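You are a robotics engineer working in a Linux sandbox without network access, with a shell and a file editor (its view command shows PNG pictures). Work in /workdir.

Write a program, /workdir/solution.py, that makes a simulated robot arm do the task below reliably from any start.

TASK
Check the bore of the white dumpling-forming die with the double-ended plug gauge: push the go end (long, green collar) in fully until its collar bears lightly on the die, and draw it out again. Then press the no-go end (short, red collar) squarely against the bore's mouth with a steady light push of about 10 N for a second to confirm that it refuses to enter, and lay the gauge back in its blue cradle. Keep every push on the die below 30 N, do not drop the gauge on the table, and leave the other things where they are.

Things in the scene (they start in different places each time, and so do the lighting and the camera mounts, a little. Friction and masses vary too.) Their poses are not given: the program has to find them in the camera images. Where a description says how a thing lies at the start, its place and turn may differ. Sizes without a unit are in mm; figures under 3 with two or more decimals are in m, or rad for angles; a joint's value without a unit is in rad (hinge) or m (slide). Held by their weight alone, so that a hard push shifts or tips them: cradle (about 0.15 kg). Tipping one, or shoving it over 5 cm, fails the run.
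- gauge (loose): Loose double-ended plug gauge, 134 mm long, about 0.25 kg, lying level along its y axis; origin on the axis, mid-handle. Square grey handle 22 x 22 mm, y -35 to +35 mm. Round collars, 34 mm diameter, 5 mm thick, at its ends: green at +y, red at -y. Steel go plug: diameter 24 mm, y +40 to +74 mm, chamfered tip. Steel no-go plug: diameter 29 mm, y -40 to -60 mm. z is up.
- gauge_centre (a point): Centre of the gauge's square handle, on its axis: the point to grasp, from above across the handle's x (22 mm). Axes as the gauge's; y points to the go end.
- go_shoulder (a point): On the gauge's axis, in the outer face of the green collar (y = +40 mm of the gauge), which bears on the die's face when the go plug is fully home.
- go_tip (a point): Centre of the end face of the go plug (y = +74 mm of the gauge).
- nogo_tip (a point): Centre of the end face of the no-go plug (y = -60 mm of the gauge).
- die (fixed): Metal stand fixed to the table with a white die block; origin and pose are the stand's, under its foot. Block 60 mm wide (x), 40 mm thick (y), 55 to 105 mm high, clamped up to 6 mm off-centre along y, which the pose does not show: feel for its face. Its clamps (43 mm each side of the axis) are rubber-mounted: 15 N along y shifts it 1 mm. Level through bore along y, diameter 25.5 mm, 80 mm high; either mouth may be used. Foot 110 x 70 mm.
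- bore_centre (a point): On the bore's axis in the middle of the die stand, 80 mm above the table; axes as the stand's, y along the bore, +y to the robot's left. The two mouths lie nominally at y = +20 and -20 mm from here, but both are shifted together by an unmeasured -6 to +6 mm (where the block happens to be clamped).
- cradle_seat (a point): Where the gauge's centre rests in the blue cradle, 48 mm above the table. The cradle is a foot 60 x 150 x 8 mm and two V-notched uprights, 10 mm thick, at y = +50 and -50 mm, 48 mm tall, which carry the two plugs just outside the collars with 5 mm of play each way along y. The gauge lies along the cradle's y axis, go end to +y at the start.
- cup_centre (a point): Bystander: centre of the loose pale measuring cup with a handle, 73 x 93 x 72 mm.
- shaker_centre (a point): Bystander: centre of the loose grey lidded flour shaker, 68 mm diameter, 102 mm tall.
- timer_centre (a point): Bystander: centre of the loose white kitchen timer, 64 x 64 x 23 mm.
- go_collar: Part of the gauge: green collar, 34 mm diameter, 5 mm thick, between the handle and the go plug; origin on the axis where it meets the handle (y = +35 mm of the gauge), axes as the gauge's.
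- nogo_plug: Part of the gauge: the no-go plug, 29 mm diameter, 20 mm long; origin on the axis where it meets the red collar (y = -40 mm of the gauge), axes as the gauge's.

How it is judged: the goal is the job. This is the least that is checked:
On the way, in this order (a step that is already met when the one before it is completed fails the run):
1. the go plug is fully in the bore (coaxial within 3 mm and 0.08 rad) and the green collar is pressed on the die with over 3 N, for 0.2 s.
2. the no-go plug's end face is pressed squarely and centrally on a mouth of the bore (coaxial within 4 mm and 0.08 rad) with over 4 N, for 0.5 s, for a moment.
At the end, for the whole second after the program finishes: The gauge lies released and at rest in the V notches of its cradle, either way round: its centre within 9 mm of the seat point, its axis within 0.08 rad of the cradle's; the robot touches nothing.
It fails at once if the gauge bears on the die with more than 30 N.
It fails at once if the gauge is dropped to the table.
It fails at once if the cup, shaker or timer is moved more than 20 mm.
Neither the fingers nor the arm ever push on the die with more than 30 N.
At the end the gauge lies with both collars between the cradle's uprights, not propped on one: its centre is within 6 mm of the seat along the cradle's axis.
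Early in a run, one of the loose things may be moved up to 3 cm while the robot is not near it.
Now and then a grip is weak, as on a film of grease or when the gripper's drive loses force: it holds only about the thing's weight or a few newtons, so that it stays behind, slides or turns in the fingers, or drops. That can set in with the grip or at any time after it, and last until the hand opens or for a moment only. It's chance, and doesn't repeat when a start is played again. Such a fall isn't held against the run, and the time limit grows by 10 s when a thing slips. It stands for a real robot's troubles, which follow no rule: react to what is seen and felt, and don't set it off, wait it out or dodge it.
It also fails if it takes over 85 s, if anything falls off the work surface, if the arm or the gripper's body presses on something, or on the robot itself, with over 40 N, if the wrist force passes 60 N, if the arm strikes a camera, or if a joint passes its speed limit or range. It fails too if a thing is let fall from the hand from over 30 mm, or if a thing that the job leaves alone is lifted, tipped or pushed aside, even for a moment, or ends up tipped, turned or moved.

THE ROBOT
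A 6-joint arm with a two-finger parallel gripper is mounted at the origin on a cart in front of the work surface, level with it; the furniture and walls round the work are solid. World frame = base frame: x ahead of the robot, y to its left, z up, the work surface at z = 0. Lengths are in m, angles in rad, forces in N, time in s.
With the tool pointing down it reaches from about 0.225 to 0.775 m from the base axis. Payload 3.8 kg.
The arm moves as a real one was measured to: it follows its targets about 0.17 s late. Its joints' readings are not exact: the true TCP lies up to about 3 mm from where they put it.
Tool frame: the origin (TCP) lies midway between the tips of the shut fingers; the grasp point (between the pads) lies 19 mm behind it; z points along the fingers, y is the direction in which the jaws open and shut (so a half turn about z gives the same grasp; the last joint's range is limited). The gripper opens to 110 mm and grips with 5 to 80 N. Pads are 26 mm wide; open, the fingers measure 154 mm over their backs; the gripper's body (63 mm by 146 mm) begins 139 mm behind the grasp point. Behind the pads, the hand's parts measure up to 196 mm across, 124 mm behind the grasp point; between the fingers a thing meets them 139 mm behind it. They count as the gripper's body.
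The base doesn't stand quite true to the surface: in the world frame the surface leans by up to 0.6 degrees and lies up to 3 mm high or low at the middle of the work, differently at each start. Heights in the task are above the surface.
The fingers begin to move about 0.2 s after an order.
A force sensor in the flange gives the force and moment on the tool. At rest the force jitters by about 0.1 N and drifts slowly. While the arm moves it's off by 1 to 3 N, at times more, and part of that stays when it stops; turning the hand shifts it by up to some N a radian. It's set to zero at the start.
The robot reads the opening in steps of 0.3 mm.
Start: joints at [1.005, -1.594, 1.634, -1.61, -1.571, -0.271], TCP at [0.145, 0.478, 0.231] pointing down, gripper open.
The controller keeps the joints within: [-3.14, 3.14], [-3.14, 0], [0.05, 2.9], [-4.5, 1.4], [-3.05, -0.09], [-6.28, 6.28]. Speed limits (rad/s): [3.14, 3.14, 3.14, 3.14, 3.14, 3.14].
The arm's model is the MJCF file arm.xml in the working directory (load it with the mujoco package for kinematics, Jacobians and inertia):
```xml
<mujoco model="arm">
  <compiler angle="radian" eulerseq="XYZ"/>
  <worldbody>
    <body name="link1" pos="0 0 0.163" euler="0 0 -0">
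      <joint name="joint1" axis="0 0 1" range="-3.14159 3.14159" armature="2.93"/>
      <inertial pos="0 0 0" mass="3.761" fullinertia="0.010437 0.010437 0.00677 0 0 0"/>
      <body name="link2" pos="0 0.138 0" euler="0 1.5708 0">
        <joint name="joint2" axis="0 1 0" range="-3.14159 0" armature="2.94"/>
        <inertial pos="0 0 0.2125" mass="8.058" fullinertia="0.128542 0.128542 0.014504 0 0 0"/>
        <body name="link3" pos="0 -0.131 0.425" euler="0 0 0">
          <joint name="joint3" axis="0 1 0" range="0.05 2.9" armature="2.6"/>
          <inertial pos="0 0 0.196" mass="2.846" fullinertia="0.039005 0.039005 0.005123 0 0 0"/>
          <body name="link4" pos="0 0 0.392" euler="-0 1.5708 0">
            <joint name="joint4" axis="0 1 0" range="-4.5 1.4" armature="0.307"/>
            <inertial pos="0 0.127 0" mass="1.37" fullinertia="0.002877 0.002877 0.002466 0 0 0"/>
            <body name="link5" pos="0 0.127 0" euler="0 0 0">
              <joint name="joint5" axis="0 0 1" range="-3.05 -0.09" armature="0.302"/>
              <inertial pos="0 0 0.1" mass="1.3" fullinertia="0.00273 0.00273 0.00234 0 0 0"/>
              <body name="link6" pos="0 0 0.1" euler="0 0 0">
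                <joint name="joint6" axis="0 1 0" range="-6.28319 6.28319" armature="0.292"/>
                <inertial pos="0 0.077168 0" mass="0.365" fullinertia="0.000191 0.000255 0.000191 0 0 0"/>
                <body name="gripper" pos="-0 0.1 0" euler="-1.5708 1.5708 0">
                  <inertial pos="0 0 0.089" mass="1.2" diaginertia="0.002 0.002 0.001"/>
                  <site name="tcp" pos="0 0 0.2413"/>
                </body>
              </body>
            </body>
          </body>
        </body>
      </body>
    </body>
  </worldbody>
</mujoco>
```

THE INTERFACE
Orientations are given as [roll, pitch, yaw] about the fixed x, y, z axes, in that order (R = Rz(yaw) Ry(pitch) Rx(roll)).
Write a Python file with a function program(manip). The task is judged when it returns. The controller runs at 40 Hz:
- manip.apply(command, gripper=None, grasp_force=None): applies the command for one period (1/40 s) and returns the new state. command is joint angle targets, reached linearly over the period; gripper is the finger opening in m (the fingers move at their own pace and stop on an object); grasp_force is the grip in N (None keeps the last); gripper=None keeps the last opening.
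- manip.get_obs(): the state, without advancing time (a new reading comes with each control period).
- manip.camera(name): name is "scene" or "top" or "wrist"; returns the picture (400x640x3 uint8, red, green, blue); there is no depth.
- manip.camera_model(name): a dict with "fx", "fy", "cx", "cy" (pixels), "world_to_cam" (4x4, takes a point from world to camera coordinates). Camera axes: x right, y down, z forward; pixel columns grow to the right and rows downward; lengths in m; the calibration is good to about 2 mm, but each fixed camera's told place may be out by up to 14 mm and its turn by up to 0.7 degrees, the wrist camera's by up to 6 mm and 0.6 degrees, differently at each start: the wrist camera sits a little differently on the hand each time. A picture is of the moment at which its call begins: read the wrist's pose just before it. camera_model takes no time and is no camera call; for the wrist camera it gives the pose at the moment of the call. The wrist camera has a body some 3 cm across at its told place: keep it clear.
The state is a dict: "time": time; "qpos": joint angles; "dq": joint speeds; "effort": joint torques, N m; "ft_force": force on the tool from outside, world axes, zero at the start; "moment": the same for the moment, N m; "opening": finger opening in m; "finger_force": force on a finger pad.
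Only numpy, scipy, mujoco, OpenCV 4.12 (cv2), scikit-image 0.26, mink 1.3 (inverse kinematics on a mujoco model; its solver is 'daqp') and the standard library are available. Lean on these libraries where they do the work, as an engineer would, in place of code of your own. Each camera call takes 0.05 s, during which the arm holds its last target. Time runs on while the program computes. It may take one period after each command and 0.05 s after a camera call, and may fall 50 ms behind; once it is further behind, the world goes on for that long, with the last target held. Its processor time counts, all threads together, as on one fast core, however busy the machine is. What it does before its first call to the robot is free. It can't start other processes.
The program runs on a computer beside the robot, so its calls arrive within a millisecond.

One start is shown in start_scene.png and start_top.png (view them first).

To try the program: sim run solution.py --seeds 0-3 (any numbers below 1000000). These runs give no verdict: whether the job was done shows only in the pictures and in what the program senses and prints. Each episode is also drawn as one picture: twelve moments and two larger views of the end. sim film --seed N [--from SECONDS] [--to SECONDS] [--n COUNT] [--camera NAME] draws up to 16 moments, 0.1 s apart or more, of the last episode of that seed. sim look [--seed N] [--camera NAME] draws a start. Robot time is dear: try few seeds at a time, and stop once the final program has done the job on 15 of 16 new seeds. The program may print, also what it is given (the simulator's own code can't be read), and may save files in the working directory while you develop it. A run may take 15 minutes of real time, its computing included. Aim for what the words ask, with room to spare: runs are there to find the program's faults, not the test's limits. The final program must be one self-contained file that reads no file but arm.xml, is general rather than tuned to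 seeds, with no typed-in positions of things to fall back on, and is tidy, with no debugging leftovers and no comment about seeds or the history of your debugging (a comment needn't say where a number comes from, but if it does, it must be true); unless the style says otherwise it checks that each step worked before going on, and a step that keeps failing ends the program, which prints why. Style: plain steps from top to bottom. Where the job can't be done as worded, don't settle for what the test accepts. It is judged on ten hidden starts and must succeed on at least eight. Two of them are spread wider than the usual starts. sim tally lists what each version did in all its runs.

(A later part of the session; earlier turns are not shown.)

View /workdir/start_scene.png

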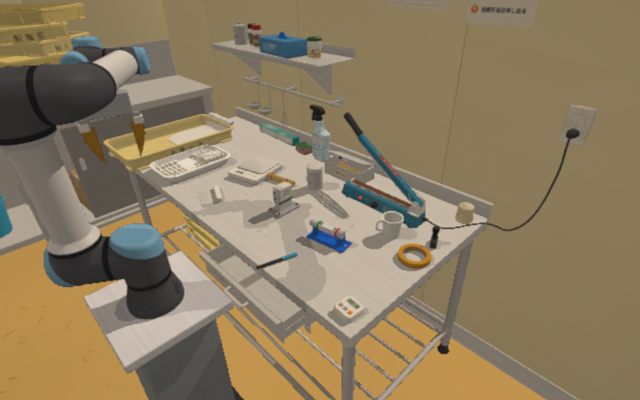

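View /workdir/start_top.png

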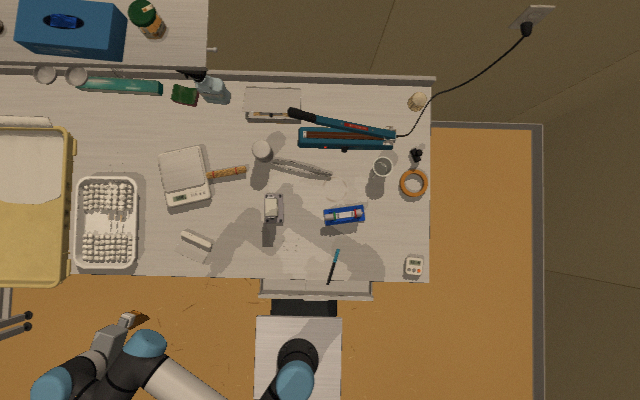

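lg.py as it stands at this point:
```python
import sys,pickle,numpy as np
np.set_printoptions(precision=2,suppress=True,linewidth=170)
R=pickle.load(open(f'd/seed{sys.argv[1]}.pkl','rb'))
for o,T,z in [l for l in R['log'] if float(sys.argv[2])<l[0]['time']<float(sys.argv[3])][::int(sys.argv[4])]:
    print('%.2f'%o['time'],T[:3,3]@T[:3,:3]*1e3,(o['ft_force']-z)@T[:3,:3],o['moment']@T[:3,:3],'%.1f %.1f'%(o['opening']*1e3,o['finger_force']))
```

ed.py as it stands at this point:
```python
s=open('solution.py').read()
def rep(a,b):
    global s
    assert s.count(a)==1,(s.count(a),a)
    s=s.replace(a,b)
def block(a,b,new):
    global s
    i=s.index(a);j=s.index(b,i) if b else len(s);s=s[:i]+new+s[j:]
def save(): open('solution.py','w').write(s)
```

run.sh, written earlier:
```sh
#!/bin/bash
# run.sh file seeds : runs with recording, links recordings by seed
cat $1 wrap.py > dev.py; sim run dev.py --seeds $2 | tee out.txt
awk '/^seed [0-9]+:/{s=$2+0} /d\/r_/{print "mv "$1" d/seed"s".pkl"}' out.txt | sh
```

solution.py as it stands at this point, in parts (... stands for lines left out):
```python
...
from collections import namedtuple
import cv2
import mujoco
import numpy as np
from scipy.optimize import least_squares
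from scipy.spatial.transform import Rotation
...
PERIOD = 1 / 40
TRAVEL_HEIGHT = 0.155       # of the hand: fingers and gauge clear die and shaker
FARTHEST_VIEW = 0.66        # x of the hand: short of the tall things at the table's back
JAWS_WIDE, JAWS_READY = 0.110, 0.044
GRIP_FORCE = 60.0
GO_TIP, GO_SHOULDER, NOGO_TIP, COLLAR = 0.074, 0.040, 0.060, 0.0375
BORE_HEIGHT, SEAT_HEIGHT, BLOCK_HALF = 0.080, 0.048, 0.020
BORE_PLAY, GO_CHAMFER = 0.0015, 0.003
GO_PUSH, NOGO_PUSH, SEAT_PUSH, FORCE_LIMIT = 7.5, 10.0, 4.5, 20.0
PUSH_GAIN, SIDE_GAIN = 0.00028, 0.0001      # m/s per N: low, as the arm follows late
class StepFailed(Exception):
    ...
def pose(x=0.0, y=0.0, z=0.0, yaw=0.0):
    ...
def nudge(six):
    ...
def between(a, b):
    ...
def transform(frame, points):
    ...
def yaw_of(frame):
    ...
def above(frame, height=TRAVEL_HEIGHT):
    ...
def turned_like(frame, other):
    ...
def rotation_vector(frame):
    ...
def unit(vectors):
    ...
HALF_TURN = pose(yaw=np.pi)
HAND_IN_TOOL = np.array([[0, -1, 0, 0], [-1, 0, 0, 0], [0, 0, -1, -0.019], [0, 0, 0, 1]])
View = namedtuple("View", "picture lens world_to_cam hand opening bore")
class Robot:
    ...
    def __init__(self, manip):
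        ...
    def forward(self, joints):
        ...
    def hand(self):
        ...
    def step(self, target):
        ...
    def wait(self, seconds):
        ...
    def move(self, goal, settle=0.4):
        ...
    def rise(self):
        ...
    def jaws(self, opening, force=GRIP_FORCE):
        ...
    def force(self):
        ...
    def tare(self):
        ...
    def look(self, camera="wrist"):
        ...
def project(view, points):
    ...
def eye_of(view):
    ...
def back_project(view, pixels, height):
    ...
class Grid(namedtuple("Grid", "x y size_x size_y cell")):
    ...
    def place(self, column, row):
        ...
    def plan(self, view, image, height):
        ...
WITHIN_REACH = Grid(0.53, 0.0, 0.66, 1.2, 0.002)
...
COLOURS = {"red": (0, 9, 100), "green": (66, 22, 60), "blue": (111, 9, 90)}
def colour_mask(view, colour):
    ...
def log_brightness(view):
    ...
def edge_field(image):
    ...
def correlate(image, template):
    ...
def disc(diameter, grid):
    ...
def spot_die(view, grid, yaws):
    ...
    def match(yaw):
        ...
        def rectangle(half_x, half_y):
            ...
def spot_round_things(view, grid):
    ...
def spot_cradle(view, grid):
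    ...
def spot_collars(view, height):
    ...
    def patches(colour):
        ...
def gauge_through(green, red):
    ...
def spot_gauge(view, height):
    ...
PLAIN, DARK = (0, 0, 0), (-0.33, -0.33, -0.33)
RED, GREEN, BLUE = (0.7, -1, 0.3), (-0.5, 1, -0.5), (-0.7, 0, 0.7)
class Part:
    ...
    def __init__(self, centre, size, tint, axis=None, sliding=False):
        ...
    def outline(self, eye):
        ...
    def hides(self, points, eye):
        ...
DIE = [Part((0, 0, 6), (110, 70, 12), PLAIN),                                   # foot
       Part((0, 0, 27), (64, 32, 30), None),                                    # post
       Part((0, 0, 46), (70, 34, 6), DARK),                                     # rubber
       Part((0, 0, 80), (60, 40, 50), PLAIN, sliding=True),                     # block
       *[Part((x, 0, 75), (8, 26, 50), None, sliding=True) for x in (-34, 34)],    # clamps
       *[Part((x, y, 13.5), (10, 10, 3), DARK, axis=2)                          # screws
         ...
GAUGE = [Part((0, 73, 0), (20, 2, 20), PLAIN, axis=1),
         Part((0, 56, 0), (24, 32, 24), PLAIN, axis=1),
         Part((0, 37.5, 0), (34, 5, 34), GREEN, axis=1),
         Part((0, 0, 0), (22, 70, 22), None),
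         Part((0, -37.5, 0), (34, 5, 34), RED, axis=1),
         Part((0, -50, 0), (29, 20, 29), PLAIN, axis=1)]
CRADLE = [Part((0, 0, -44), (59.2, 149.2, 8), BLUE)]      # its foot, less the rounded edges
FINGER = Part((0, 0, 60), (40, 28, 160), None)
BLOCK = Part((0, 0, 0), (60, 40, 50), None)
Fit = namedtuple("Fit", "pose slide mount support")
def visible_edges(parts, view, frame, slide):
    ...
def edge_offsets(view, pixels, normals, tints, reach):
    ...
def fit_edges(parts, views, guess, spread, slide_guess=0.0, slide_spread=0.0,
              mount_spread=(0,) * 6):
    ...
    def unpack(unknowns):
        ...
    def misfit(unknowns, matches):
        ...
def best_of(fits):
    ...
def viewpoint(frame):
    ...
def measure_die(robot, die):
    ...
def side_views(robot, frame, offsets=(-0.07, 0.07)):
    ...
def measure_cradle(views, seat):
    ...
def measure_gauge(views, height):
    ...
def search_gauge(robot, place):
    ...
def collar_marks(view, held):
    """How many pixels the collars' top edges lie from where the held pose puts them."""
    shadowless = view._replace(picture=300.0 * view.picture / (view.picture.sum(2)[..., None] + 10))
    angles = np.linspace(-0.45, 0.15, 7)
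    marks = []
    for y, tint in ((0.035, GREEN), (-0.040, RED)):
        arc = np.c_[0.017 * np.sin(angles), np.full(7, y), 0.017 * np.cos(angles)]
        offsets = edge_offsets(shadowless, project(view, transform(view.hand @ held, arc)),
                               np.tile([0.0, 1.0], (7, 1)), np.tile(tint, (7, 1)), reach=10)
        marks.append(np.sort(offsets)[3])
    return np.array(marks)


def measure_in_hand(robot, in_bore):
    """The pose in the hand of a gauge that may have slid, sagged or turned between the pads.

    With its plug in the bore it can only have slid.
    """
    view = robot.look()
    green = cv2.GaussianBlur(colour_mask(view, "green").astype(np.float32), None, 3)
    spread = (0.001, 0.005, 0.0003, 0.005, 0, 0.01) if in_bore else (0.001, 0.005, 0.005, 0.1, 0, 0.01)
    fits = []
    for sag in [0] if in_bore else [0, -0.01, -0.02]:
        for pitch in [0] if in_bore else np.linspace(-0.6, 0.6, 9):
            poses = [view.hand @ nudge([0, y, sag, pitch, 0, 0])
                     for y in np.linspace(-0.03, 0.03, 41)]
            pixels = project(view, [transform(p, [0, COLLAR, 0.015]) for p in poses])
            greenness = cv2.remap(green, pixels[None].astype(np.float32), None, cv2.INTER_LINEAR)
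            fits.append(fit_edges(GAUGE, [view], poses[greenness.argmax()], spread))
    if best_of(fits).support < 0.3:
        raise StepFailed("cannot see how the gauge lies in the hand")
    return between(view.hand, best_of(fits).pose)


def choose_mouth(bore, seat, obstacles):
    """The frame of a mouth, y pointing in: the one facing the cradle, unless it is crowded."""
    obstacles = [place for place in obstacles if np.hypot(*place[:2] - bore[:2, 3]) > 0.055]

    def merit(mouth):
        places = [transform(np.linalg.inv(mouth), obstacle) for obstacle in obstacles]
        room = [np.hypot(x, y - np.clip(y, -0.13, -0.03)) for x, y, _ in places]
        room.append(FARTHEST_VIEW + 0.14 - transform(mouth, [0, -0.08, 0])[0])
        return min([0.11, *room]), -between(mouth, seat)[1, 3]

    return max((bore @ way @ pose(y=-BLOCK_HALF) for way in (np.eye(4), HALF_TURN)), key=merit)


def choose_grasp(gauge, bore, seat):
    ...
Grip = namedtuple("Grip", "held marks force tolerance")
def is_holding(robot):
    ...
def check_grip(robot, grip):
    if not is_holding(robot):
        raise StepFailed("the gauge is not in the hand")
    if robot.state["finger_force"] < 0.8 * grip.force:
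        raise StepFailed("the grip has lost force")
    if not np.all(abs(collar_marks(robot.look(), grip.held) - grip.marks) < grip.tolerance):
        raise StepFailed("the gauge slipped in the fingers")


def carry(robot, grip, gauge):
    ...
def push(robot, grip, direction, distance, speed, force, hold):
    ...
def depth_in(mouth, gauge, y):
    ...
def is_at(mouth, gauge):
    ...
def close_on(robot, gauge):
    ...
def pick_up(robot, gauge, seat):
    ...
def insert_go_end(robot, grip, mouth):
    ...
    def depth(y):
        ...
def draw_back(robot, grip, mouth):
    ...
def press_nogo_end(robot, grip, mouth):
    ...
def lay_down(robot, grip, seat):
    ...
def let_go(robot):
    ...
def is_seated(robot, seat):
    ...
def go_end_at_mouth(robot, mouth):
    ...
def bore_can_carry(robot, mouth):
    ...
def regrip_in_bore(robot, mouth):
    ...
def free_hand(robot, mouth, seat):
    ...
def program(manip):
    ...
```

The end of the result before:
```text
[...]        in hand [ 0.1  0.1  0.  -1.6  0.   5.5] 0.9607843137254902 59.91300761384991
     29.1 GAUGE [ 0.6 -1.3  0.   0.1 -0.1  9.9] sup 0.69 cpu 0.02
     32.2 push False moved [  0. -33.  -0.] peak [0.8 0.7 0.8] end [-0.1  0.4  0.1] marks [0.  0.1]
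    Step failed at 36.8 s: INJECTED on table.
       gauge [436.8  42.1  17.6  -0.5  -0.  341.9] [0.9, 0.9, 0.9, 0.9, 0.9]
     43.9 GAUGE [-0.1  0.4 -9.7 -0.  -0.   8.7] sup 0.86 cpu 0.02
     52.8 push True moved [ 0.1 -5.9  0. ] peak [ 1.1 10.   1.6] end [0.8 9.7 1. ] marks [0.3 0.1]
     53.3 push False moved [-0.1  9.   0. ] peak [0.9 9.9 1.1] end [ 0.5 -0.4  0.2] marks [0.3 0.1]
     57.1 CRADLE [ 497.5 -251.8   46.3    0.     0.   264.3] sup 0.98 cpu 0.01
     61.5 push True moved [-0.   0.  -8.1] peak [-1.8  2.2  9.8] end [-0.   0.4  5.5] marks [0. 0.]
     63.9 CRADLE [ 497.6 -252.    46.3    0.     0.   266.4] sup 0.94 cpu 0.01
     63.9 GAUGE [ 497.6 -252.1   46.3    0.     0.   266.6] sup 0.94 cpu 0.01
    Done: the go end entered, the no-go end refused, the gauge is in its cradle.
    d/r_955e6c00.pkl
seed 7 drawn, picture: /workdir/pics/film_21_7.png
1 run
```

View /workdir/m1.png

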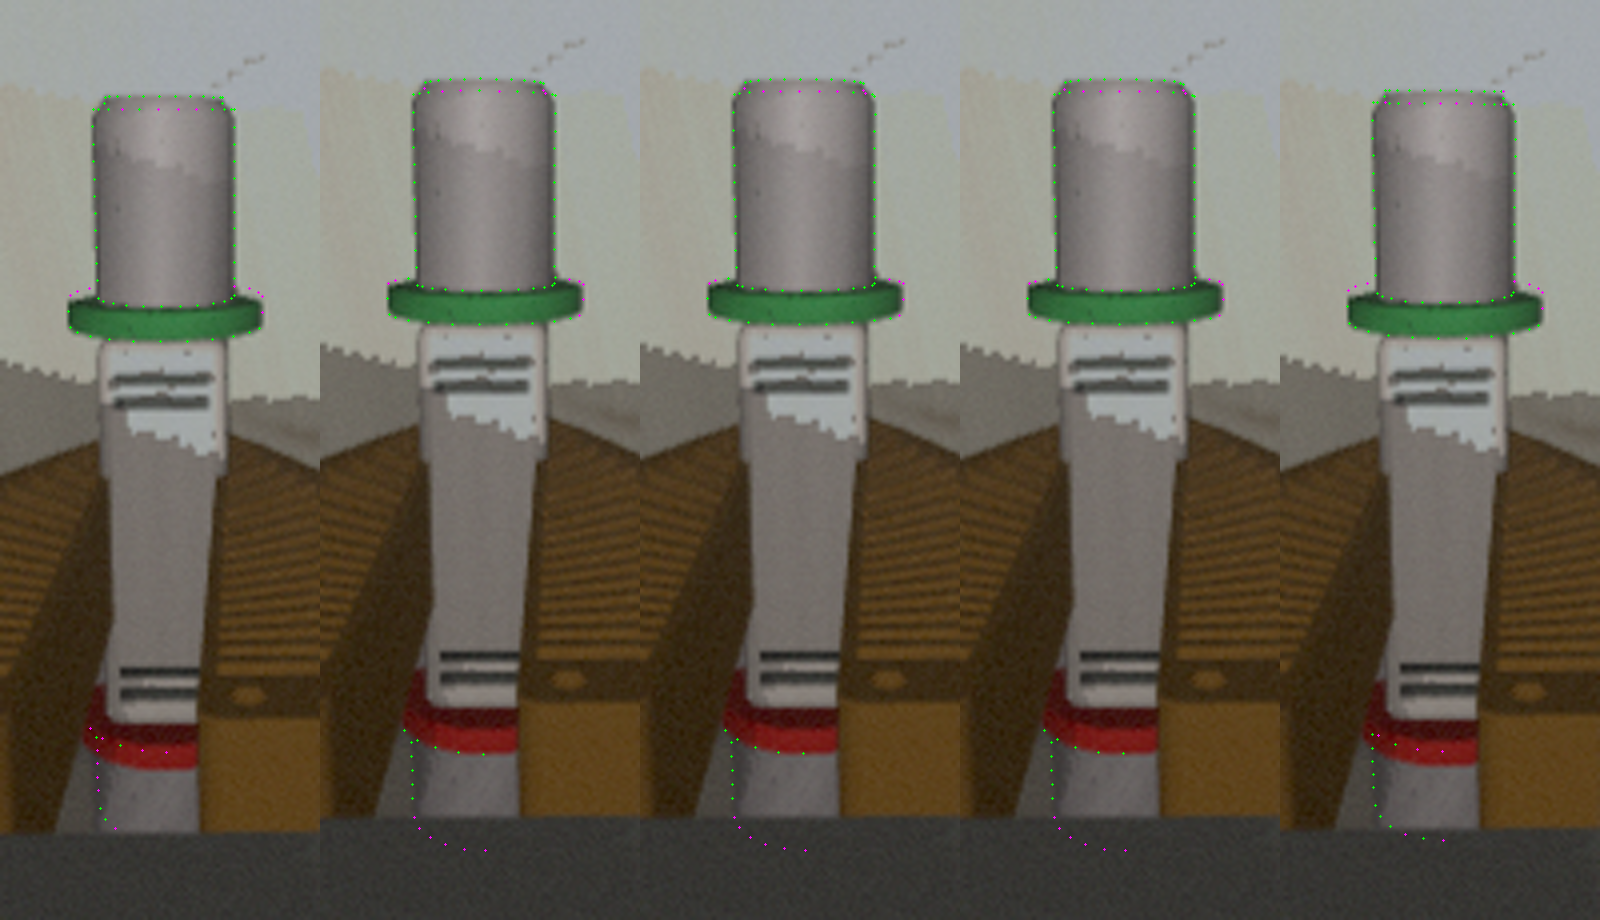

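```bash
cd /workdir; python lg.py 7 27 30.8 5; python - <<'E'
from ed import *
block("    if best_of(fits).support < 0.3","def choose_mouth",'''
    def merit(fit):
        marks = collar_marks(view, between(view.hand, fit.pose))
        return fit.support - 0.05 * np.fmin(abs(marks), 4).sum()

    best = max(fits, key=merit)
    if best.support < 0.3:
        raise StepFailed("cannot see how the gauge lies in the hand")
    return between(view.hand, best.pose)


''')
rep('''    if not np.all(abs(collar_marks(robot.look(), grip.held) - grip.marks) < grip.tolerance):
''','''    shifts = abs(collar_marks(robot.look(), grip.held) - grip.marks)
    if not np.all(shifts[np.isfinite(grip.marks)] < grip.tolerance):
''')
rep('''from where the held pose puts them."""''','''from where the held pose puts them.

    A collar that cannot be seen gives NaN.
    """''')
save()
E
./run.sh solution.py 100-105 | grep -v "push False\|CRADLE\|drawn\|d/r_"
```

```text
27.08 [426.65 167.06  79.78] [ 0.55  0.64 -1.16] [0.02 0.02 0.01] 19.6 59.9
27.21 [426.65 167.06  79.78] [ 0.76  0.85 -1.21] [0.03 0.02 0.01] 19.6 59.9
27.33 [426.65 167.06  79.78] [0.61 0.68 1.69] [0.02 0.01 0.01] 35.1 0.0
27.46 [426.65 167.06  79.78] [1.12 0.75 1.68] [0.01 0.01 0.01] 43.5 0.0
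27.58 [426.65 167.06  79.78] [0.76 0.74 1.54] [0.01 0.01 0.01] 44.1 0.0
27.71 [426.99 167.62  76.11] [0.9  0.62 1.77] [0.03 0.01 0.  ] 44.1 0.0
27.83 [427.67 168.52  68.8 ] [0.59 0.43 2.53] [-0.01  0.01 -0.  ] 44.1 0.0
27.96 [428.   168.86  65.15] [ 0.34 -0.46  1.61] [-0.13  0.03  0.  ] 44.1 0.0
28.08 [428.   168.86  65.15] [-0.17 -0.32  2.15] [-0.2   0.02 -0.02] 44.1 0.0
28.21 [428.   168.86  65.15] [-0.05  0.17  2.8 ] [-0.19  0.03 -0.01] 44.1 0.0
28.33 [428.   168.86  65.15] [0.19 0.18 2.6 ] [-0.17  0.02 -0.  ] 44.1 0.0
28.46 [428.   168.86  65.15] [4.31 0.37 1.6 ] [-0.22 -1.16  0.03] 20.6 15.2
28.58 [428.   168.86  65.15] [-0.47 -0.12  2.98] [-0.26  0.18  0.01] 20.9 15.0
28.71 [428.   168.86  65.15] [-0.3  -0.2   3.01] [-0.3   0.13 -0.04] 19.6 59.9
28.83 [428.   168.86  65.15] [-0.25  0.26  2.87] [-0.26  0.14 -0.04] 19.6 59.9
28.96 [428.   168.86  65.15] [-0.09 -0.12  3.11] [-0.27  0.15 -0.04] 19.6 59.9
29.08 [428.   168.86  65.15] [-0.22  0.07  3.14] [-0.26  0.15 -0.04] 19.6 59.9
29.31 [428.   168.86  65.15] [-0.02  0.08  2.93] [-0.26  0.15 -0.04] 19.6 59.9
29.43 [428.   168.79  65.31] [ 0.23 -0.18  0.29] [-0.27  0.14 -0.03] 19.6 59.9
29.56 [427.99 166.71  70.2 ] [ 0.47  0.48 -0.52] [-0.02  0.05 -0.05] 19.6 59.9
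29.68 [427.97 163.43  77.25] [-0.34  0.66 -2.73] [-0.02  0.   -0.02] 19.6 59.9
29.81 [427.96 162.25  79.6 ] [ 0.07  0.58 -3.51] [-0.05  0.03  0.  ] 19.6 59.9
29.93 [427.96 162.25  79.6 ] [ 0.25  0.72 -3.67] [-0.    0.03  0.  ] 19.6 59.9
30.06 [427.96 162.25  79.6 ] [ 0.26  0.7  -3.34] [0.   0.04 0.  ] 19.6 59.9
30.18 [427.96 162.25  79.6 ] [ 0.12  0.57 -3.32] [0.01 0.03 0.  ] 19.6 59.9
30.31 [427.96 162.25  79.6 ] [-0.03  0.69 -3.5 ] [0.01 0.03 0.  ] 19.6 59.9
30.43 [427.96 161.25  79.6 ] [-0.25 -0.09  0.  ] [0.03 0.03 0.  ] 19.6 59.9
30.56 [427.96 158.75  79.6 ] [ 0.01  0.21 -0.  ] [0.03 0.04 0.  ] 19.6 59.9
30.68 [427.96 156.25  79.6 ] [-0.12  0.72 -0.04] [0.03 0.05 0.  ] 19.6 59.9
seed 100: ran (48.03 s, 1.48 s of it while the program computed)
  peaks (forces smoothed over 0.04 s; joint_speed as a share of its limit): {'wrist_N': 9.39, 'joint_speed': 0.79}
  printed:
       bore [ 532.8 -307.6   79.3    1.2    3.7 -229.7] [(-6.3, 0.72), (2.5, 0.93), (2.9, 0.95), (3.1, 0.95)]
       gauge [577.8  -3.3  46.   -5.   -0.  325.7] [0.89, 0.89, 0.89, 0.89, 0.89]
     14.5 GAUGE [-0.   0.7 -0.   0.   0.1  3.1] sup 0.89 cpu 0.02
     26.6 push True moved [-0.   5.2  0. ] peak [-0.8 -7.2  1.1] end [ 0.3 -7.1  1. ] marks [0.1 0.2]
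       mouth felt [ 0.1  0.5 -0.4]
     37.3 push True moved [ 0.  -6.4  0.1] peak [-0.8  9.9  1.7] end [-0.6  9.6  1.4] marks [0.1 0.2]
     44.3 push True moved [-0.   0.  -7.9] peak [-2.3  0.9  8.8] end [-0.6 -0.1  5.1] marks [0. 0.]
     46.7 GAUGE [578.1  -3.7  45.5   0.    0.  331.1] sup 0.91 cpu 0.01
    Done: the go end entered, the no-go end refused, the gauge is in its cradle.
seed 101: ran (48.06 s, 1.53 s of it while the program computed)
  peaks (forces smoothed over 0.04 s; joint_speed as a share of its limit): {'wrist_N': 9.32, 'joint_speed': 0.79}
  printed:
       bore [ 548.9 -205.    79.5   -1.    -9.2   44.9] [(-5.2, 0.76), (-1.8, 0.76), (6.4, 0.93), (6.5, 0.93)]
       gauge [ 549.5   84.1   45.9    1.1    0.  -110.6] [0.93, 0.93, 0.93, 0.93, 0.93]
     14.6 GAUGE [-0.   0.4 -0.   0.   0.1  6.6] sup 0.93 cpu 0.01
     26.1 push True moved [-0.   5.1  0. ] peak [-0.8 -7.1  1.7] end [ 0.2 -7.1  1.6] marks [0.6 0.3]
       mouth felt [ 0.2  0.3 -0.4]
     37.1 push True moved [ 0.  -6.8  0.1] peak [-1.1 10.   2.1] end [-0.7  9.8  1.5] marks [0.2 0.2]
     44.3 push True moved [-0.1 -0.  -8.1] peak [-2.9  0.5  9.1] end [-0.6  0.1  5.2] marks [0. 0.]
     46.7 GAUGE [ 551.1   82.    45.8    0.     0.  -101.9] sup 0.94 cpu 0.02
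    Done: the go end entered, the no-go end refused, the gauge is in its cradle.
seed 102: ran (50.23 s, 1.53 s of it while the program computed)
  peaks (forces smoothed over 0.04 s; joint_speed as a share of its limit): {'wrist_N': 10.13, 'joint_speed': 0.8}
  printed:
       bore [ 562.2   45.6   72.5   -1.1   -2.9 -102.3] [(-6.4, 0.73), (-1.9, 0.74), (5.6, 0.96), (5.7, 0.96)]
       gauge [ 542.7 -109.7   39.4    1.     0.    49.2] [0.91, 0.91, 0.9, 0.91, 0.91]
     16.2 GAUGE [-0.   0.4  0.  -0.  -0.   5.8] sup 0.86 cpu 0.02
     27.0 push True moved [-0.   5.5 -0. ] peak [-0.6 -7.2 -1.5] end [-0.2 -7.2 -1.2] marks [0.6 0.3]
       mouth felt [-0.1  0.9 -0.2]
     38.0 push True moved [ 0.  -6.6 -0. ] peak [-0.7  9.9 -1.6] end [ 0.2  9.7 -1. ] marks [0.3 0.3]
     46.5 push True moved [-0.1  0.  -7.8] peak [-2.6  0.9  7.8] end [-1.2  0.6  5.4] marks [0. 0.]
     48.9 GAUGE [ 543.  -109.7   38.9    0.     0.    56.7] sup 0.93 cpu 0.02
    Done: the go end entered, the no-go end refused, the gauge is in its cradle.
seed 103: ran (47.86 s, 1.53 s of it while the program computed)
  peaks (forces smoothed over 0.04 s; joint_speed as a share of its limit): {'wrist_N': 9.38, 'joint_speed': 0.79}
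  printed:
       bore [ 538.6 -219.    76.    -6.7   -5.4  177.6] [(-5.8, 0.71), (0.9, 0.84), (2.1, 0.92), (2.2, 0.92)]
       gauge [528.2  28.   43.7  -1.   -0.  124.9] [0.91, 0.91, 0.91, 0.91, 0.91]
     14.5 GAUGE [ 0.1  0.3 -0.   0.   0.   6.3] sup 0.91 cpu 0.01
     26.0 push True moved [-0.   4.6 -0. ] peak [ 1.1 -7.3 -1.2] end [ 1.  -7.3  1. ] marks [0.2 0.1]
       mouth felt [ 0.1 -0.  -0.4]
     37.0 push True moved [ 0.  -6.7  0.1] peak [-1.   9.9  2. ] end [-0.7  9.6  1.8] marks [0.2 0.3]
     44.1 push True moved [-0.   0.  -8.1] peak [-2.2 -0.9  9.4] end [-0.2  0.1  5.2] marks [0. 0.]
     46.5 GAUGE [529.7  25.7  43.5   0.    0.  133.9] sup 0.90 cpu 0.01
    Done: the go end entered, the no-go end refused, the gauge is in its cradle.
seed 104: ran (48.55 s, 1.5 s of it while the program computed)
  peaks (forces smoothed over 0.04 s; joint_speed as a share of its limit): {'wrist_N': 10.12, 'joint_speed': 0.8}
  printed:
       bore [ 499.4  154.6   80.6    0.6    2.  -186.2] [(-5.1, 0.73), (1.5, 0.95), (1.6, 0.95), (1.6, 0.95)]
       gauge [ 594.7 -136.5   46.1   -0.2   -0.   -70.9] [0.93, 0.93, 0.93, 0.93, 0.93]
     14.6 GAUGE [ 0.   0.5 -0.   0.   0.   7.9] sup 0.91 cpu 0.01
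     25.5 push True moved [-0.   5.2  0. ] peak [-0.8 -7.1  1.8] end [-0.5 -7.1  1.4] marks [0.2 0.2]
       mouth felt [-0.1  0.6 -0.2]
     36.2 push True moved [ 0.1 -6.4  0. ] peak [1.7 9.8 1.3] end [1.4 9.8 1.1] marks [0.4 0.2]
     44.8 push True moved [-0.  -0.  -8.4] peak [-2.5  1.1  8.7] end [-1.1  0.4  5. ] marks [0. 0.]
     47.2 GAUGE [ 595.  -137.2   46.2    0.     0.   -61.4] sup 0.95 cpu 0.02
    Done: the go end entered, the no-go end refused, the gauge is in its cradle.
seed 105: ran (49.3 s, 1.45 s of it while the program computed)
  peaks (forces smoothed over 0.04 s; joint_speed as a share of its limit): {'wrist_N': 9.54, 'joint_speed': 0.81}
  printed:
       bore [563.6 163.3  82.   -3.7   0.9   4.2] [(-7.0, 0.73), (1.3, 0.94), (1.4, 0.94), (1.4, 0.94)]
       gauge [ 550.4 -216.1   50.1   -3.9   -0.    32.7] [0.92, 0.92, 0.92, 0.92, 0.92]
     14.8 GAUGE [ 0.   0.3 -0.   0.   0.1  7.8] sup 0.92 cpu 0.02
     26.2 push True moved [-0.   5.6  0. ] peak [-1.1 -7.3 -0.6] end [-0.9 -6.9 -0.2] marks [0.6 0.3]
       mouth felt [-0.2  0.9 -0.3]
     37.0 push True moved [ 0.  -6.3  0. ] peak [ 0.9 10.1  1.5] end [0.5 9.7 1.2] marks [0.2 0.1]
     45.5 push True moved [-0.   0.  -7.9] peak [-1.9  1.9  8.9] end [-0.3  0.6  5.3] marks [0. 0.]
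     48.0 GAUGE [ 550.4 -218.2   49.8    0.     0.    42.4] sup 0.93 cpu 0.01
    Done: the go end entered, the no-go end refused, the gauge is in its cradle.
6 run
```

```bash
cd /workdir; cp pics/film_*_102.png m1.png; python lg.py 102 12 20 1 | awk '{k=$(NF-1)" "$NF; if(k!=p&&$NF>0)print $1,k; p=k}' | tr '\n' ';'; wc -l solution.py; awk 'length>100{print FNR": "length}' solution.py; sed -n '/- measuring/,$p' solution.py
```

View /workdir/m1.png

```text
13.98 20.6 15.2;14.01 20.9 15.0;14.18 20.9 14.1;14.21 20.9 13.8;14.23 20.9 13.7;14.28 20.9 13.6;15.56 20.6 15.2;15.58 20.9 15.0;15.81 18.7 60.0;15.83 18.7 59.9;935 solution.py
440: 101
495: 102
611: 103
# ---------------------------------------------------------------- measuring

def viewpoint(frame):
    """The hand pose, drawn in towards the robot if it is too far out."""
    return pose(x=min(0.0, FARTHEST_VIEW - frame[0, 3])) @ frame


def measure_die(robot, die):
    """Look at the die with the hand both ways round, which also calibrates the wrist camera.

    Returns the pose of the middle of the bore.
    """
    views, sightings = [], []
    for way in (HALF_TURN, np.eye(4)):
        robot.move(viewpoint(above(die) @ way @ pose(y=-0.07)))
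        views.append(robot.look())
        die = spot_die(views[-1], Grid(*die[:2, 3], 0.24, 0.24, 0.001),
                       yaw_of(die) + np.linspace(-0.12, 0.12, 9))
        sightings.append(die[:3, 3])
        robot.move(viewpoint(above(die) @ way @ pose(y=0.045)))
        views.append(robot.look())
    middle = np.mean(sightings, axis=0)
    mount = pose(*views[-1].world_to_cam[:3, :3] @ (sightings[-1] - middle))
    views = [view._replace(world_to_cam=mount @ view.world_to_cam) for view in views]
    fit = best_of(fit_edges(DIE, views, pose(*middle, yaw_of(die)),
                            (0.003, 0.003, 0.005, 0.006, 0.006, 0.03), slide, slide_spread=0.003,
                            mount_spread=(0.003, 0.003, 0, 0.008, 0.008, 0.008))
                  for slide in np.linspace(-0.0054, 0.0054, 4))
    if fit.support < 0.65:
        raise StepFailed("the die's outline does not match the pictures")
    robot.mount = fit.mount @ mount @ robot.mount
    robot.bore = fit.pose @ pose(y=fit.slide, z=BORE_HEIGHT)
    return robot.bore


def side_views(robot, frame, offsets=(-0.07, 0.07)):
    """Wrist pictures of a place, offset across its y axis; positive is away from the robot."""
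    outward = np.copysign(1, frame[0, 0])
    hands = [above(frame) @ pose(x=outward * offset - 0.013, y=-0.07) for offset in offsets]
    excess = max(0.0, *(hand[0, 3] - FARTHEST_VIEW for hand in hands))
    views = []
    for hand in hands:
        robot.move(pose(x=-excess) @ hand)
        views.append(robot.look())
    return views


def measure_cradle(views, seat):
    """The seat's pose. A single picture leaves its height as given."""
    spotted = spot_cradle(views[0], Grid(*seat[:2, 3], 0.36, 0.36, 0.002))
    height_spread = 0.005 if len(views) > 1 else 0
    fit = fit_edges(CRADLE, views, above(turned_like(spotted, seat), seat[2, 3]),
                    (0.005, 0.005, height_spread, 0, 0, 0.05))
    if fit.support < 0.55:
        raise StepFailed("the cradle's outline does not match the pictures")
    return fit.pose


def measure_gauge(views, height):
    """The pose of the gauge lying at about this height, from two pictures."""
    collars = cv2.triangulatePoints(*[view.lens @ view.world_to_cam[:3] for view in views],
                                    *[spot_collars(view, height).T for view in views])
    green, red = (collars[:3] / collars[3]).T
    rough = gauge_through(green, red)
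    guesses = [rough] + [spot_gauge(view, z) for view in views for z in (green[2], red[2])]
    fit = best_of(fit_edges(GAUGE, views, guess, (0.005, 0.005, 0.005, 0.1, 0, 0.1))
                  for guess in guesses)
    if fit.support < 0.55:
        raise StepFailed("the gauge's outline does not match the pictures")
    return fit.pose


def search_gauge(robot, place):
    """Look for a fallen gauge from high above a place, with the hand both ways round."""
    for way in (np.eye(4), HALF_TURN):
        robot.move(viewpoint(above(place, 0.28) @ way @ pose(y=-0.04)))
        try:
            return spot_gauge(robot.look(), 0.03)
        except StepFailed:
            continue
    raise StepFailed("the fallen gauge cannot be found")


def collar_marks(view, held):
    """How many pixels the collars' top edges lie from where the held pose puts them.

    A collar that cannot be seen gives NaN.
    """
    shadowless = view._replace(picture=300.0 * view.picture / (view.picture.sum(2)[..., None] + 10))
    angles = np.linspace(-0.45, 0.15, 7)
    marks = []
    for y, tint in ((0.035, GREEN), (-0.040, RED)):
        arc = np.c_[0.017 * np.sin(angles), np.full(7, y), 0.017 * np.cos(angles)]
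        offsets = edge_offsets(shadowless, project(view, transform(view.hand @ held, arc)),
                               np.tile([0.0, 1.0], (7, 1)), np.tile(tint, (7, 1)), reach=10)
        marks.append(np.sort(offsets)[3])
    return np.array(marks)


def measure_in_hand(robot, in_bore):
    """The pose in the hand of a gauge that may have slid, sagged or turned between the pads.

    With its plug in the bore it can only have slid.
    """
    view = robot.look()
    green = cv2.GaussianBlur(colour_mask(view, "green").astype(np.float32), None, 3)
    spread = (0.001, 0.005, 0.0003, 0.005, 0, 0.01) if in_bore else (0.001, 0.005, 0.005, 0.1, 0, 0.01)
    fits = []
    for sag in [0] if in_bore else [0, -0.01, -0.02]:
        for pitch in [0] if in_bore else np.linspace(-0.6, 0.6, 9):
            poses = [view.hand @ nudge([0, y, sag, pitch, 0, 0])
                     for y in np.linspace(-0.03, 0.03, 41)]
            pixels = project(view, [transform(p, [0, COLLAR, 0.015]) for p in poses])
            greenness = cv2.remap(green, pixels[None].astype(np.float32), None, cv2.INTER_LINEAR)
            fits.append(fit_edges(GAUGE, [view], poses[greenness.argmax()], spread))

    def merit(fit):
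        marks = collar_marks(view, between(view.hand, fit.pose))
        return fit.support - 0.05 * np.fmin(abs(marks), 4).sum()

    best = max(fits, key=merit)
    if best.support < 0.3:
        raise StepFailed("cannot see how the gauge lies in the hand")
    return between(view.hand, best.pose)


def choose_mouth(bore, seat, obstacles):
    """The frame of a mouth, y pointing in: the one facing the cradle, unless it is crowded."""
    obstacles = [place for place in obstacles if np.hypot(*place[:2] - bore[:2, 3]) > 0.055]

    def merit(mouth):
        places = [transform(np.linalg.inv(mouth), obstacle) for obstacle in obstacles]
        room = [np.hypot(x, y - np.clip(y, -0.13, -0.03)) for x, y, _ in places]
        room.append(FARTHEST_VIEW + 0.14 - transform(mouth, [0, -0.08, 0])[0])
        return min([0.11, *room]), -between(mouth, seat)[1, 3]

    return max((bore @ way @ pose(y=-BLOCK_HALF) for way in (np.eye(4), HALF_TURN)), key=merit)


def choose_grasp(gauge, bore, seat):
    """A hand pose on the handle whose fingers miss the table, the die and the uprights."""
    fingers = [(side * (JAWS_READY / 2 + x), y, z) for side in (-1, 1) for x in (0, 0.011, 0.022)
               for y in (-0.013, 0, 0.013) for z in np.arange(-0.019, 0.1, 0.01)]
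    boxes = [(bore @ pose(z=-0.025), (0.046, 0.023, 0.055)),
             *[(seat @ pose(y=y, z=-0.024), (0.026, 0.008, 0.026)) for y in (-0.05, 0.05)]]
    lift = max(0.0, seat[2, 3] - SEAT_HEIGHT + 0.029 - gauge[2, 3])
    for lean in (0, 0.25, -0.25):
        for y in (0, -0.012, 0.012):
            grasp = gauge @ nudge([0, y, 0, 0, lean, 0]) @ pose(z=lift)
            if not any(np.all(abs(transform(between(box, grasp), fingers)) < half, axis=1).any()
                       for box, half in boxes):
                return grasp
    raise StepFailed("there is no room for the fingers round the gauge")


# ---------------------------------------------------------------- holding and pushing

# The gauge's pose in the hand, how it looked and felt then, and by how many pixels it may shift.
Grip = namedtuple("Grip", "held marks force tolerance")


def is_holding(robot):
    return 0.012 < robot.state["opening"] < 0.036


def check_grip(robot, grip):
    if not is_holding(robot):
        raise StepFailed("the gauge is not in the hand")
    if robot.state["finger_force"] < 0.8 * grip.force:
        raise StepFailed("the grip has lost force")
    shifts = abs(collar_marks(robot.look(), grip.held) - grip.marks)
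    if not np.all(shifts[np.isfinite(grip.marks)] < grip.tolerance):
        raise StepFailed("the gauge slipped in the fingers")


def carry(robot, grip, gauge):
    """Bring the gauge to a pose by way of the travel height."""
    goal = gauge @ np.linalg.inv(grip.held)
    robot.rise()
    check_grip(robot, grip)
    robot.move(pose(z=TRAVEL_HEIGHT - goal[2, 3]) @ goal, settle=0)
    check_grip(robot, grip)
    robot.move(goal)
    check_grip(robot, grip)


def push(robot, grip, direction, distance, speed, force, hold):
    """Advance the gauge, giving way to side forces and easing in to the given force.

    Returns True once that force has stood for `hold` seconds, or False if the
    whole distance was covered without it. The grip, if given, is watched on the way.
    """
    travelled, steady = 0.0, 0.0
    for count in range(round((distance / speed + hold + 5) / PERIOD)):
        resistance = -robot.force() @ direction
        sideways = robot.force() + resistance * direction
        if np.linalg.norm(robot.force()) > FORCE_LIMIT:
            robot.move(pose(*0.0005 * unit(robot.force())) @ robot.hand())
            raise StepFailed("the gauge met too much force")
        steady = steady + PERIOD if abs(resistance - force) < 1.5 else 0.0
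        done = steady >= hold or travelled >= distance
        if grip and (done or count % 20 == 19):
            check_grip(robot, grip)
        if done:
            return steady >= hold
        in_contact = resistance > 1.5
        advance = PERIOD * (PUSH_GAIN * (force - resistance) if in_contact else speed)
        give = PERIOD * SIDE_GAIN * (sideways - np.clip(sideways, -1, 1))
        travelled += advance
        robot.step(pose(*advance * direction + give) @ robot.target)
    raise StepFailed("the push did not settle")


def depth_in(mouth, gauge, y):
    """How far the point at y on the gauge's axis lies past the mouth."""
    return transform(between(mouth, gauge), [0, y, 0])[1]


def is_at(mouth, gauge):
    """Whether the gauge is in the bore or just before it."""
    x, y, z = between(mouth, gauge)[:3, 3]
    return np.hypot(x, z) < 0.02 and -GO_TIP - 0.004 < y < 0


# ---------------------------------------------------------------- the steps

def close_on(robot, gauge):
    """Shut the fingers on the gauge and note how it lies between them."""
    for _ in range(3):
        robot.jaws(0.0, force=15)                   # meet the handle gently, then tighten
        robot.wait(0.5)
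        robot.jaws(0.0)
        robot.wait(0.4)
        if robot.state["finger_force"] > 0.8 * GRIP_FORCE:
            break
        robot.jaws(JAWS_READY)
        robot.wait(0.6)
    else:
        raise StepFailed("the fingers do not reach their grip force")
    view = robot.look()
    squared = fit_edges(GAUGE, [view], gauge, (0.001, 0.001, 0, 0, 0, 0.01))
    held = between(view.hand, squared.pose if squared.support > 0.7 else gauge)
    grip = Grip(held, collar_marks(view, held), GRIP_FORCE, tolerance=1.5)
    check_grip(robot, grip)
    robot.tare()
    return grip


def pick_up(robot, gauge, seat):
    """Come down on the gauge and grasp it across its handle."""
    if abs(gauge[2, 1]) < 0.025:                    # level, within the measurement's noise
        gauge = above(gauge, gauge[2, 3])
    grasp = choose_grasp(gauge, robot.bore, seat)
    robot.jaws(JAWS_READY)
    robot.move(pose(z=TRAVEL_HEIGHT - grasp[2, 3]) @ grasp, settle=0)
    robot.move(grasp, settle=0.2)
    return close_on(robot, gauge)


def insert_go_end(robot, grip, mouth):
    """Push the go plug home. Returns the mouth's frame as the plug has found it."""
    inward = mouth[:3, 1]

    def depth(y):
        return depth_in(mouth, robot.target @ grip.held, y)

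    if not is_at(mouth, robot.target @ grip.held):
        ready = mouth @ pose(y=-GO_TIP - 0.005)
        carry(robot, grip, ready)
        for x, z in 0.002 * np.array([(0, 0), (0, -1), (0, 1), (1, 0), (-1, 0)]):
            if x or z:
                robot.move(ready @ pose(x, 0, z) @ np.linalg.inv(grip.held))
            robot.tare()
            if not push(robot, grip, inward, 0.010, 0.005, GO_PUSH, hold=0.8):
                break
            push(robot, grip, -inward, depth(GO_TIP) + 0.005, 0.01, GO_PUSH, hold=0.8)
        else:
            raise StepFailed("the go plug does not enter the bore")
    if push(robot, grip, inward, -depth(GO_SHOULDER) - 0.004, 0.014, GO_PUSH, hold=0.8):
        raise StepFailed("the go plug sticks in the bore")
    if not push(robot, grip, inward, 0.009, 0.003, GO_PUSH, hold=0.7):
        raise StepFailed("the green collar does not bear on the die")
    if depth(GO_SHOULDER) < -0.0025:
        raise StepFailed("the go plug stopped short")
    return pose(*transform(robot.hand() @ grip.held, [0, GO_SHOULDER, 0]) - mouth[:3, 3]) @ mouth


def draw_back(robot, grip, mouth):
    """Draw the gauge back along the bore's axis until its near end is clear of the die."""
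    gauge = robot.target @ grip.held
    distance = max(depth_in(mouth, gauge, y) for y in (GO_TIP, -NOGO_TIP)) + 0.008
    if push(robot, grip, -mouth[:3, 1], distance, 0.02, NOGO_PUSH, hold=1.0):
        raise StepFailed("the gauge does not come away from the die")


def press_nogo_end(robot, grip, mouth):
    carry(robot, grip, mouth @ pose(y=-NOGO_TIP - 0.005) @ HALF_TURN)
    robot.tare()
    if not push(robot, grip, mouth[:3, 1], 0.010, 0.003, NOGO_PUSH, hold=1.2):
        raise StepFailed("the no-go plug was not stopped at the mouth")


def lay_down(robot, grip, seat):
    """Lower the gauge into the cradle and let go."""
    robot.rise()
    check_grip(robot, grip)
    seat = measure_cradle(side_views(robot, seat, offsets=[-0.08]), seat)
    carry(robot, grip, pose(z=0.008) @ seat)
    robot.tare()
    if not push(robot, None, np.array([0, 0, -1.0]), 0.022, 0.005, SEAT_PUSH, hold=0.1):
        raise StepFailed("the gauge does not come to rest on the cradle")
    let_go(robot)
    return seat


def let_go(robot):
    robot.jaws(JAWS_READY)
    robot.wait(0.6)
    if is_holding(robot):
        raise StepFailed("the hand does not open")
    robot.rise()
    robot.jaws(JAWS_WIDE)


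def is_seated(robot, seat):
    """Look whether the gauge lies in the notches with both collars between the uprights."""
    views = side_views(robot, seat, offsets=[0.0])
    seat = measure_cradle(views, seat)
    fit = fit_edges(GAUGE, views, seat, (0.005, 0.005, 0, 0, 0, 0.1))
    lie = between(seat, fit.pose)
    return fit.support > 0.6 and np.hypot(*lie[:2, 3]) < 0.0052 and abs(yaw_of(lie)) < 0.04


# ---------------------------------------------------------------- after a failed step

def go_end_at_mouth(robot, mouth):
    return is_at(mouth, robot.target) and between(mouth, robot.target)[1, 1] > 0


def bore_can_carry(robot, mouth):
    """Whether the held gauge is deep enough in the bore to stay there by itself."""
    return (is_holding(robot) and go_end_at_mouth(robot, mouth)
            and depth_in(mouth, robot.target @ measure_in_hand(robot, True), GO_TIP) > 0.02)


def regrip_in_bore(robot, mouth):
    """Open the hand, follow the handle as it droops, take it again and bring it level."""
    gauge = robot.hand() @ pose(y=measure_in_hand(robot, True)[1, 3])
    depth = depth_in(mouth, gauge, GO_TIP)
    pivot = gauge @ pose(y=GO_TIP - depth / 2)
    pivot[:3, :3] = mouth[:3, :3]
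    droop = BORE_PLAY / (depth - GO_CHAMFER)
    drooping = pivot @ nudge([0, 0, 0, droop, 0, 0]) @ pose(y=depth / 2 - GO_TIP)
    robot.jaws(JAWS_READY)
    robot.wait(0.5)
    robot.move(drooping, settle=0.2)
    grip = close_on(robot, drooping)
    robot.move(pivot @ pose(y=depth / 2 - GO_TIP - 0.002) @ np.linalg.inv(grip.held))
    robot.tare()
    return grip


def free_hand(robot, mouth, seat):
    """Put the gauge in its cradle, or look for it if it has fallen. Returns its rough pose."""
    if is_holding(robot):
        held = measure_in_hand(robot, go_end_at_mouth(robot, mouth))
        grip = Grip(held, collar_marks(robot.look(), held), force=0.0, tolerance=4.0)
        if is_at(mouth, robot.target @ held):
            draw_back(robot, grip, mouth)
        return lay_down(robot, grip, seat)
    robot.rise()
    robot.jaws(JAWS_WIDE)
    return search_gauge(robot, robot.target)


# ---------------------------------------------------------------- the job

def program(manip):
    robot = Robot(manip)
    start, gauge = robot.target, None
    go_passed = nogo_passed = False
    for _ in range(8):
        try:
            # 1. Find the things and take the gauge; after a failed step, take it afresh.
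            if gauge is None:
                robot.move(start, settle=0)         # out of the top camera's way
                top = robot.look("top")
                seat = spot_cradle(top, WITHIN_REACH)
                die = spot_die(top, WITHIN_REACH, np.linspace(-0.96, 0.96, 25))
                obstacles = spot_round_things(top, WITHIN_REACH)
                mouth = choose_mouth(measure_die(robot, die), seat, obstacles)
                views = side_views(robot, seat)
                seat = measure_cradle(views, seat)
                gauge = measure_gauge(views, SEAT_HEIGHT)
                seat = turned_like(seat, gauge)     # the gauge lies level only this way round
                grip = pick_up(robot, gauge, seat)
            elif bore_can_carry(robot, mouth):
                grip = regrip_in_bore(robot, mouth)
            else:
                gauge = free_hand(robot, mouth, seat)
                near_seat = np.linalg.norm(between(seat, gauge)[:3, 3]) < 0.04
                if nogo_passed and near_seat and is_seated(robot, seat):
                    break
                gauge = measure_gauge(side_views(robot, gauge), gauge[2, 3])
                grip = pick_up(robot, gauge, seat)

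            # 2. The go end must enter fully.
            if not go_passed:
                mouth = insert_go_end(robot, grip, mouth)
                go_passed = True
            if is_at(mouth, robot.target @ grip.held):
                draw_back(robot, grip, mouth)

            # 3. The no-go end must refuse to enter.
            if not nogo_passed:
                press_nogo_end(robot, grip, mouth)
                nogo_passed = True
                draw_back(robot, grip, mouth)

            # 4. Lay the gauge back.
            seat = lay_down(robot, grip, seat)
            if not is_seated(robot, seat):
                raise StepFailed("the gauge does not lie in the cradle's notches")
            break
        except StepFailed as reason:
            print(f"Step failed at {robot.state['time']:.1f} s: {reason}.")
            robot.wait(0.3)
    else:
        print("Giving up: the steps above kept failing.")
        return
    print("Done: the go end entered, the no-go end refused, the gauge is in its cradle.")
```

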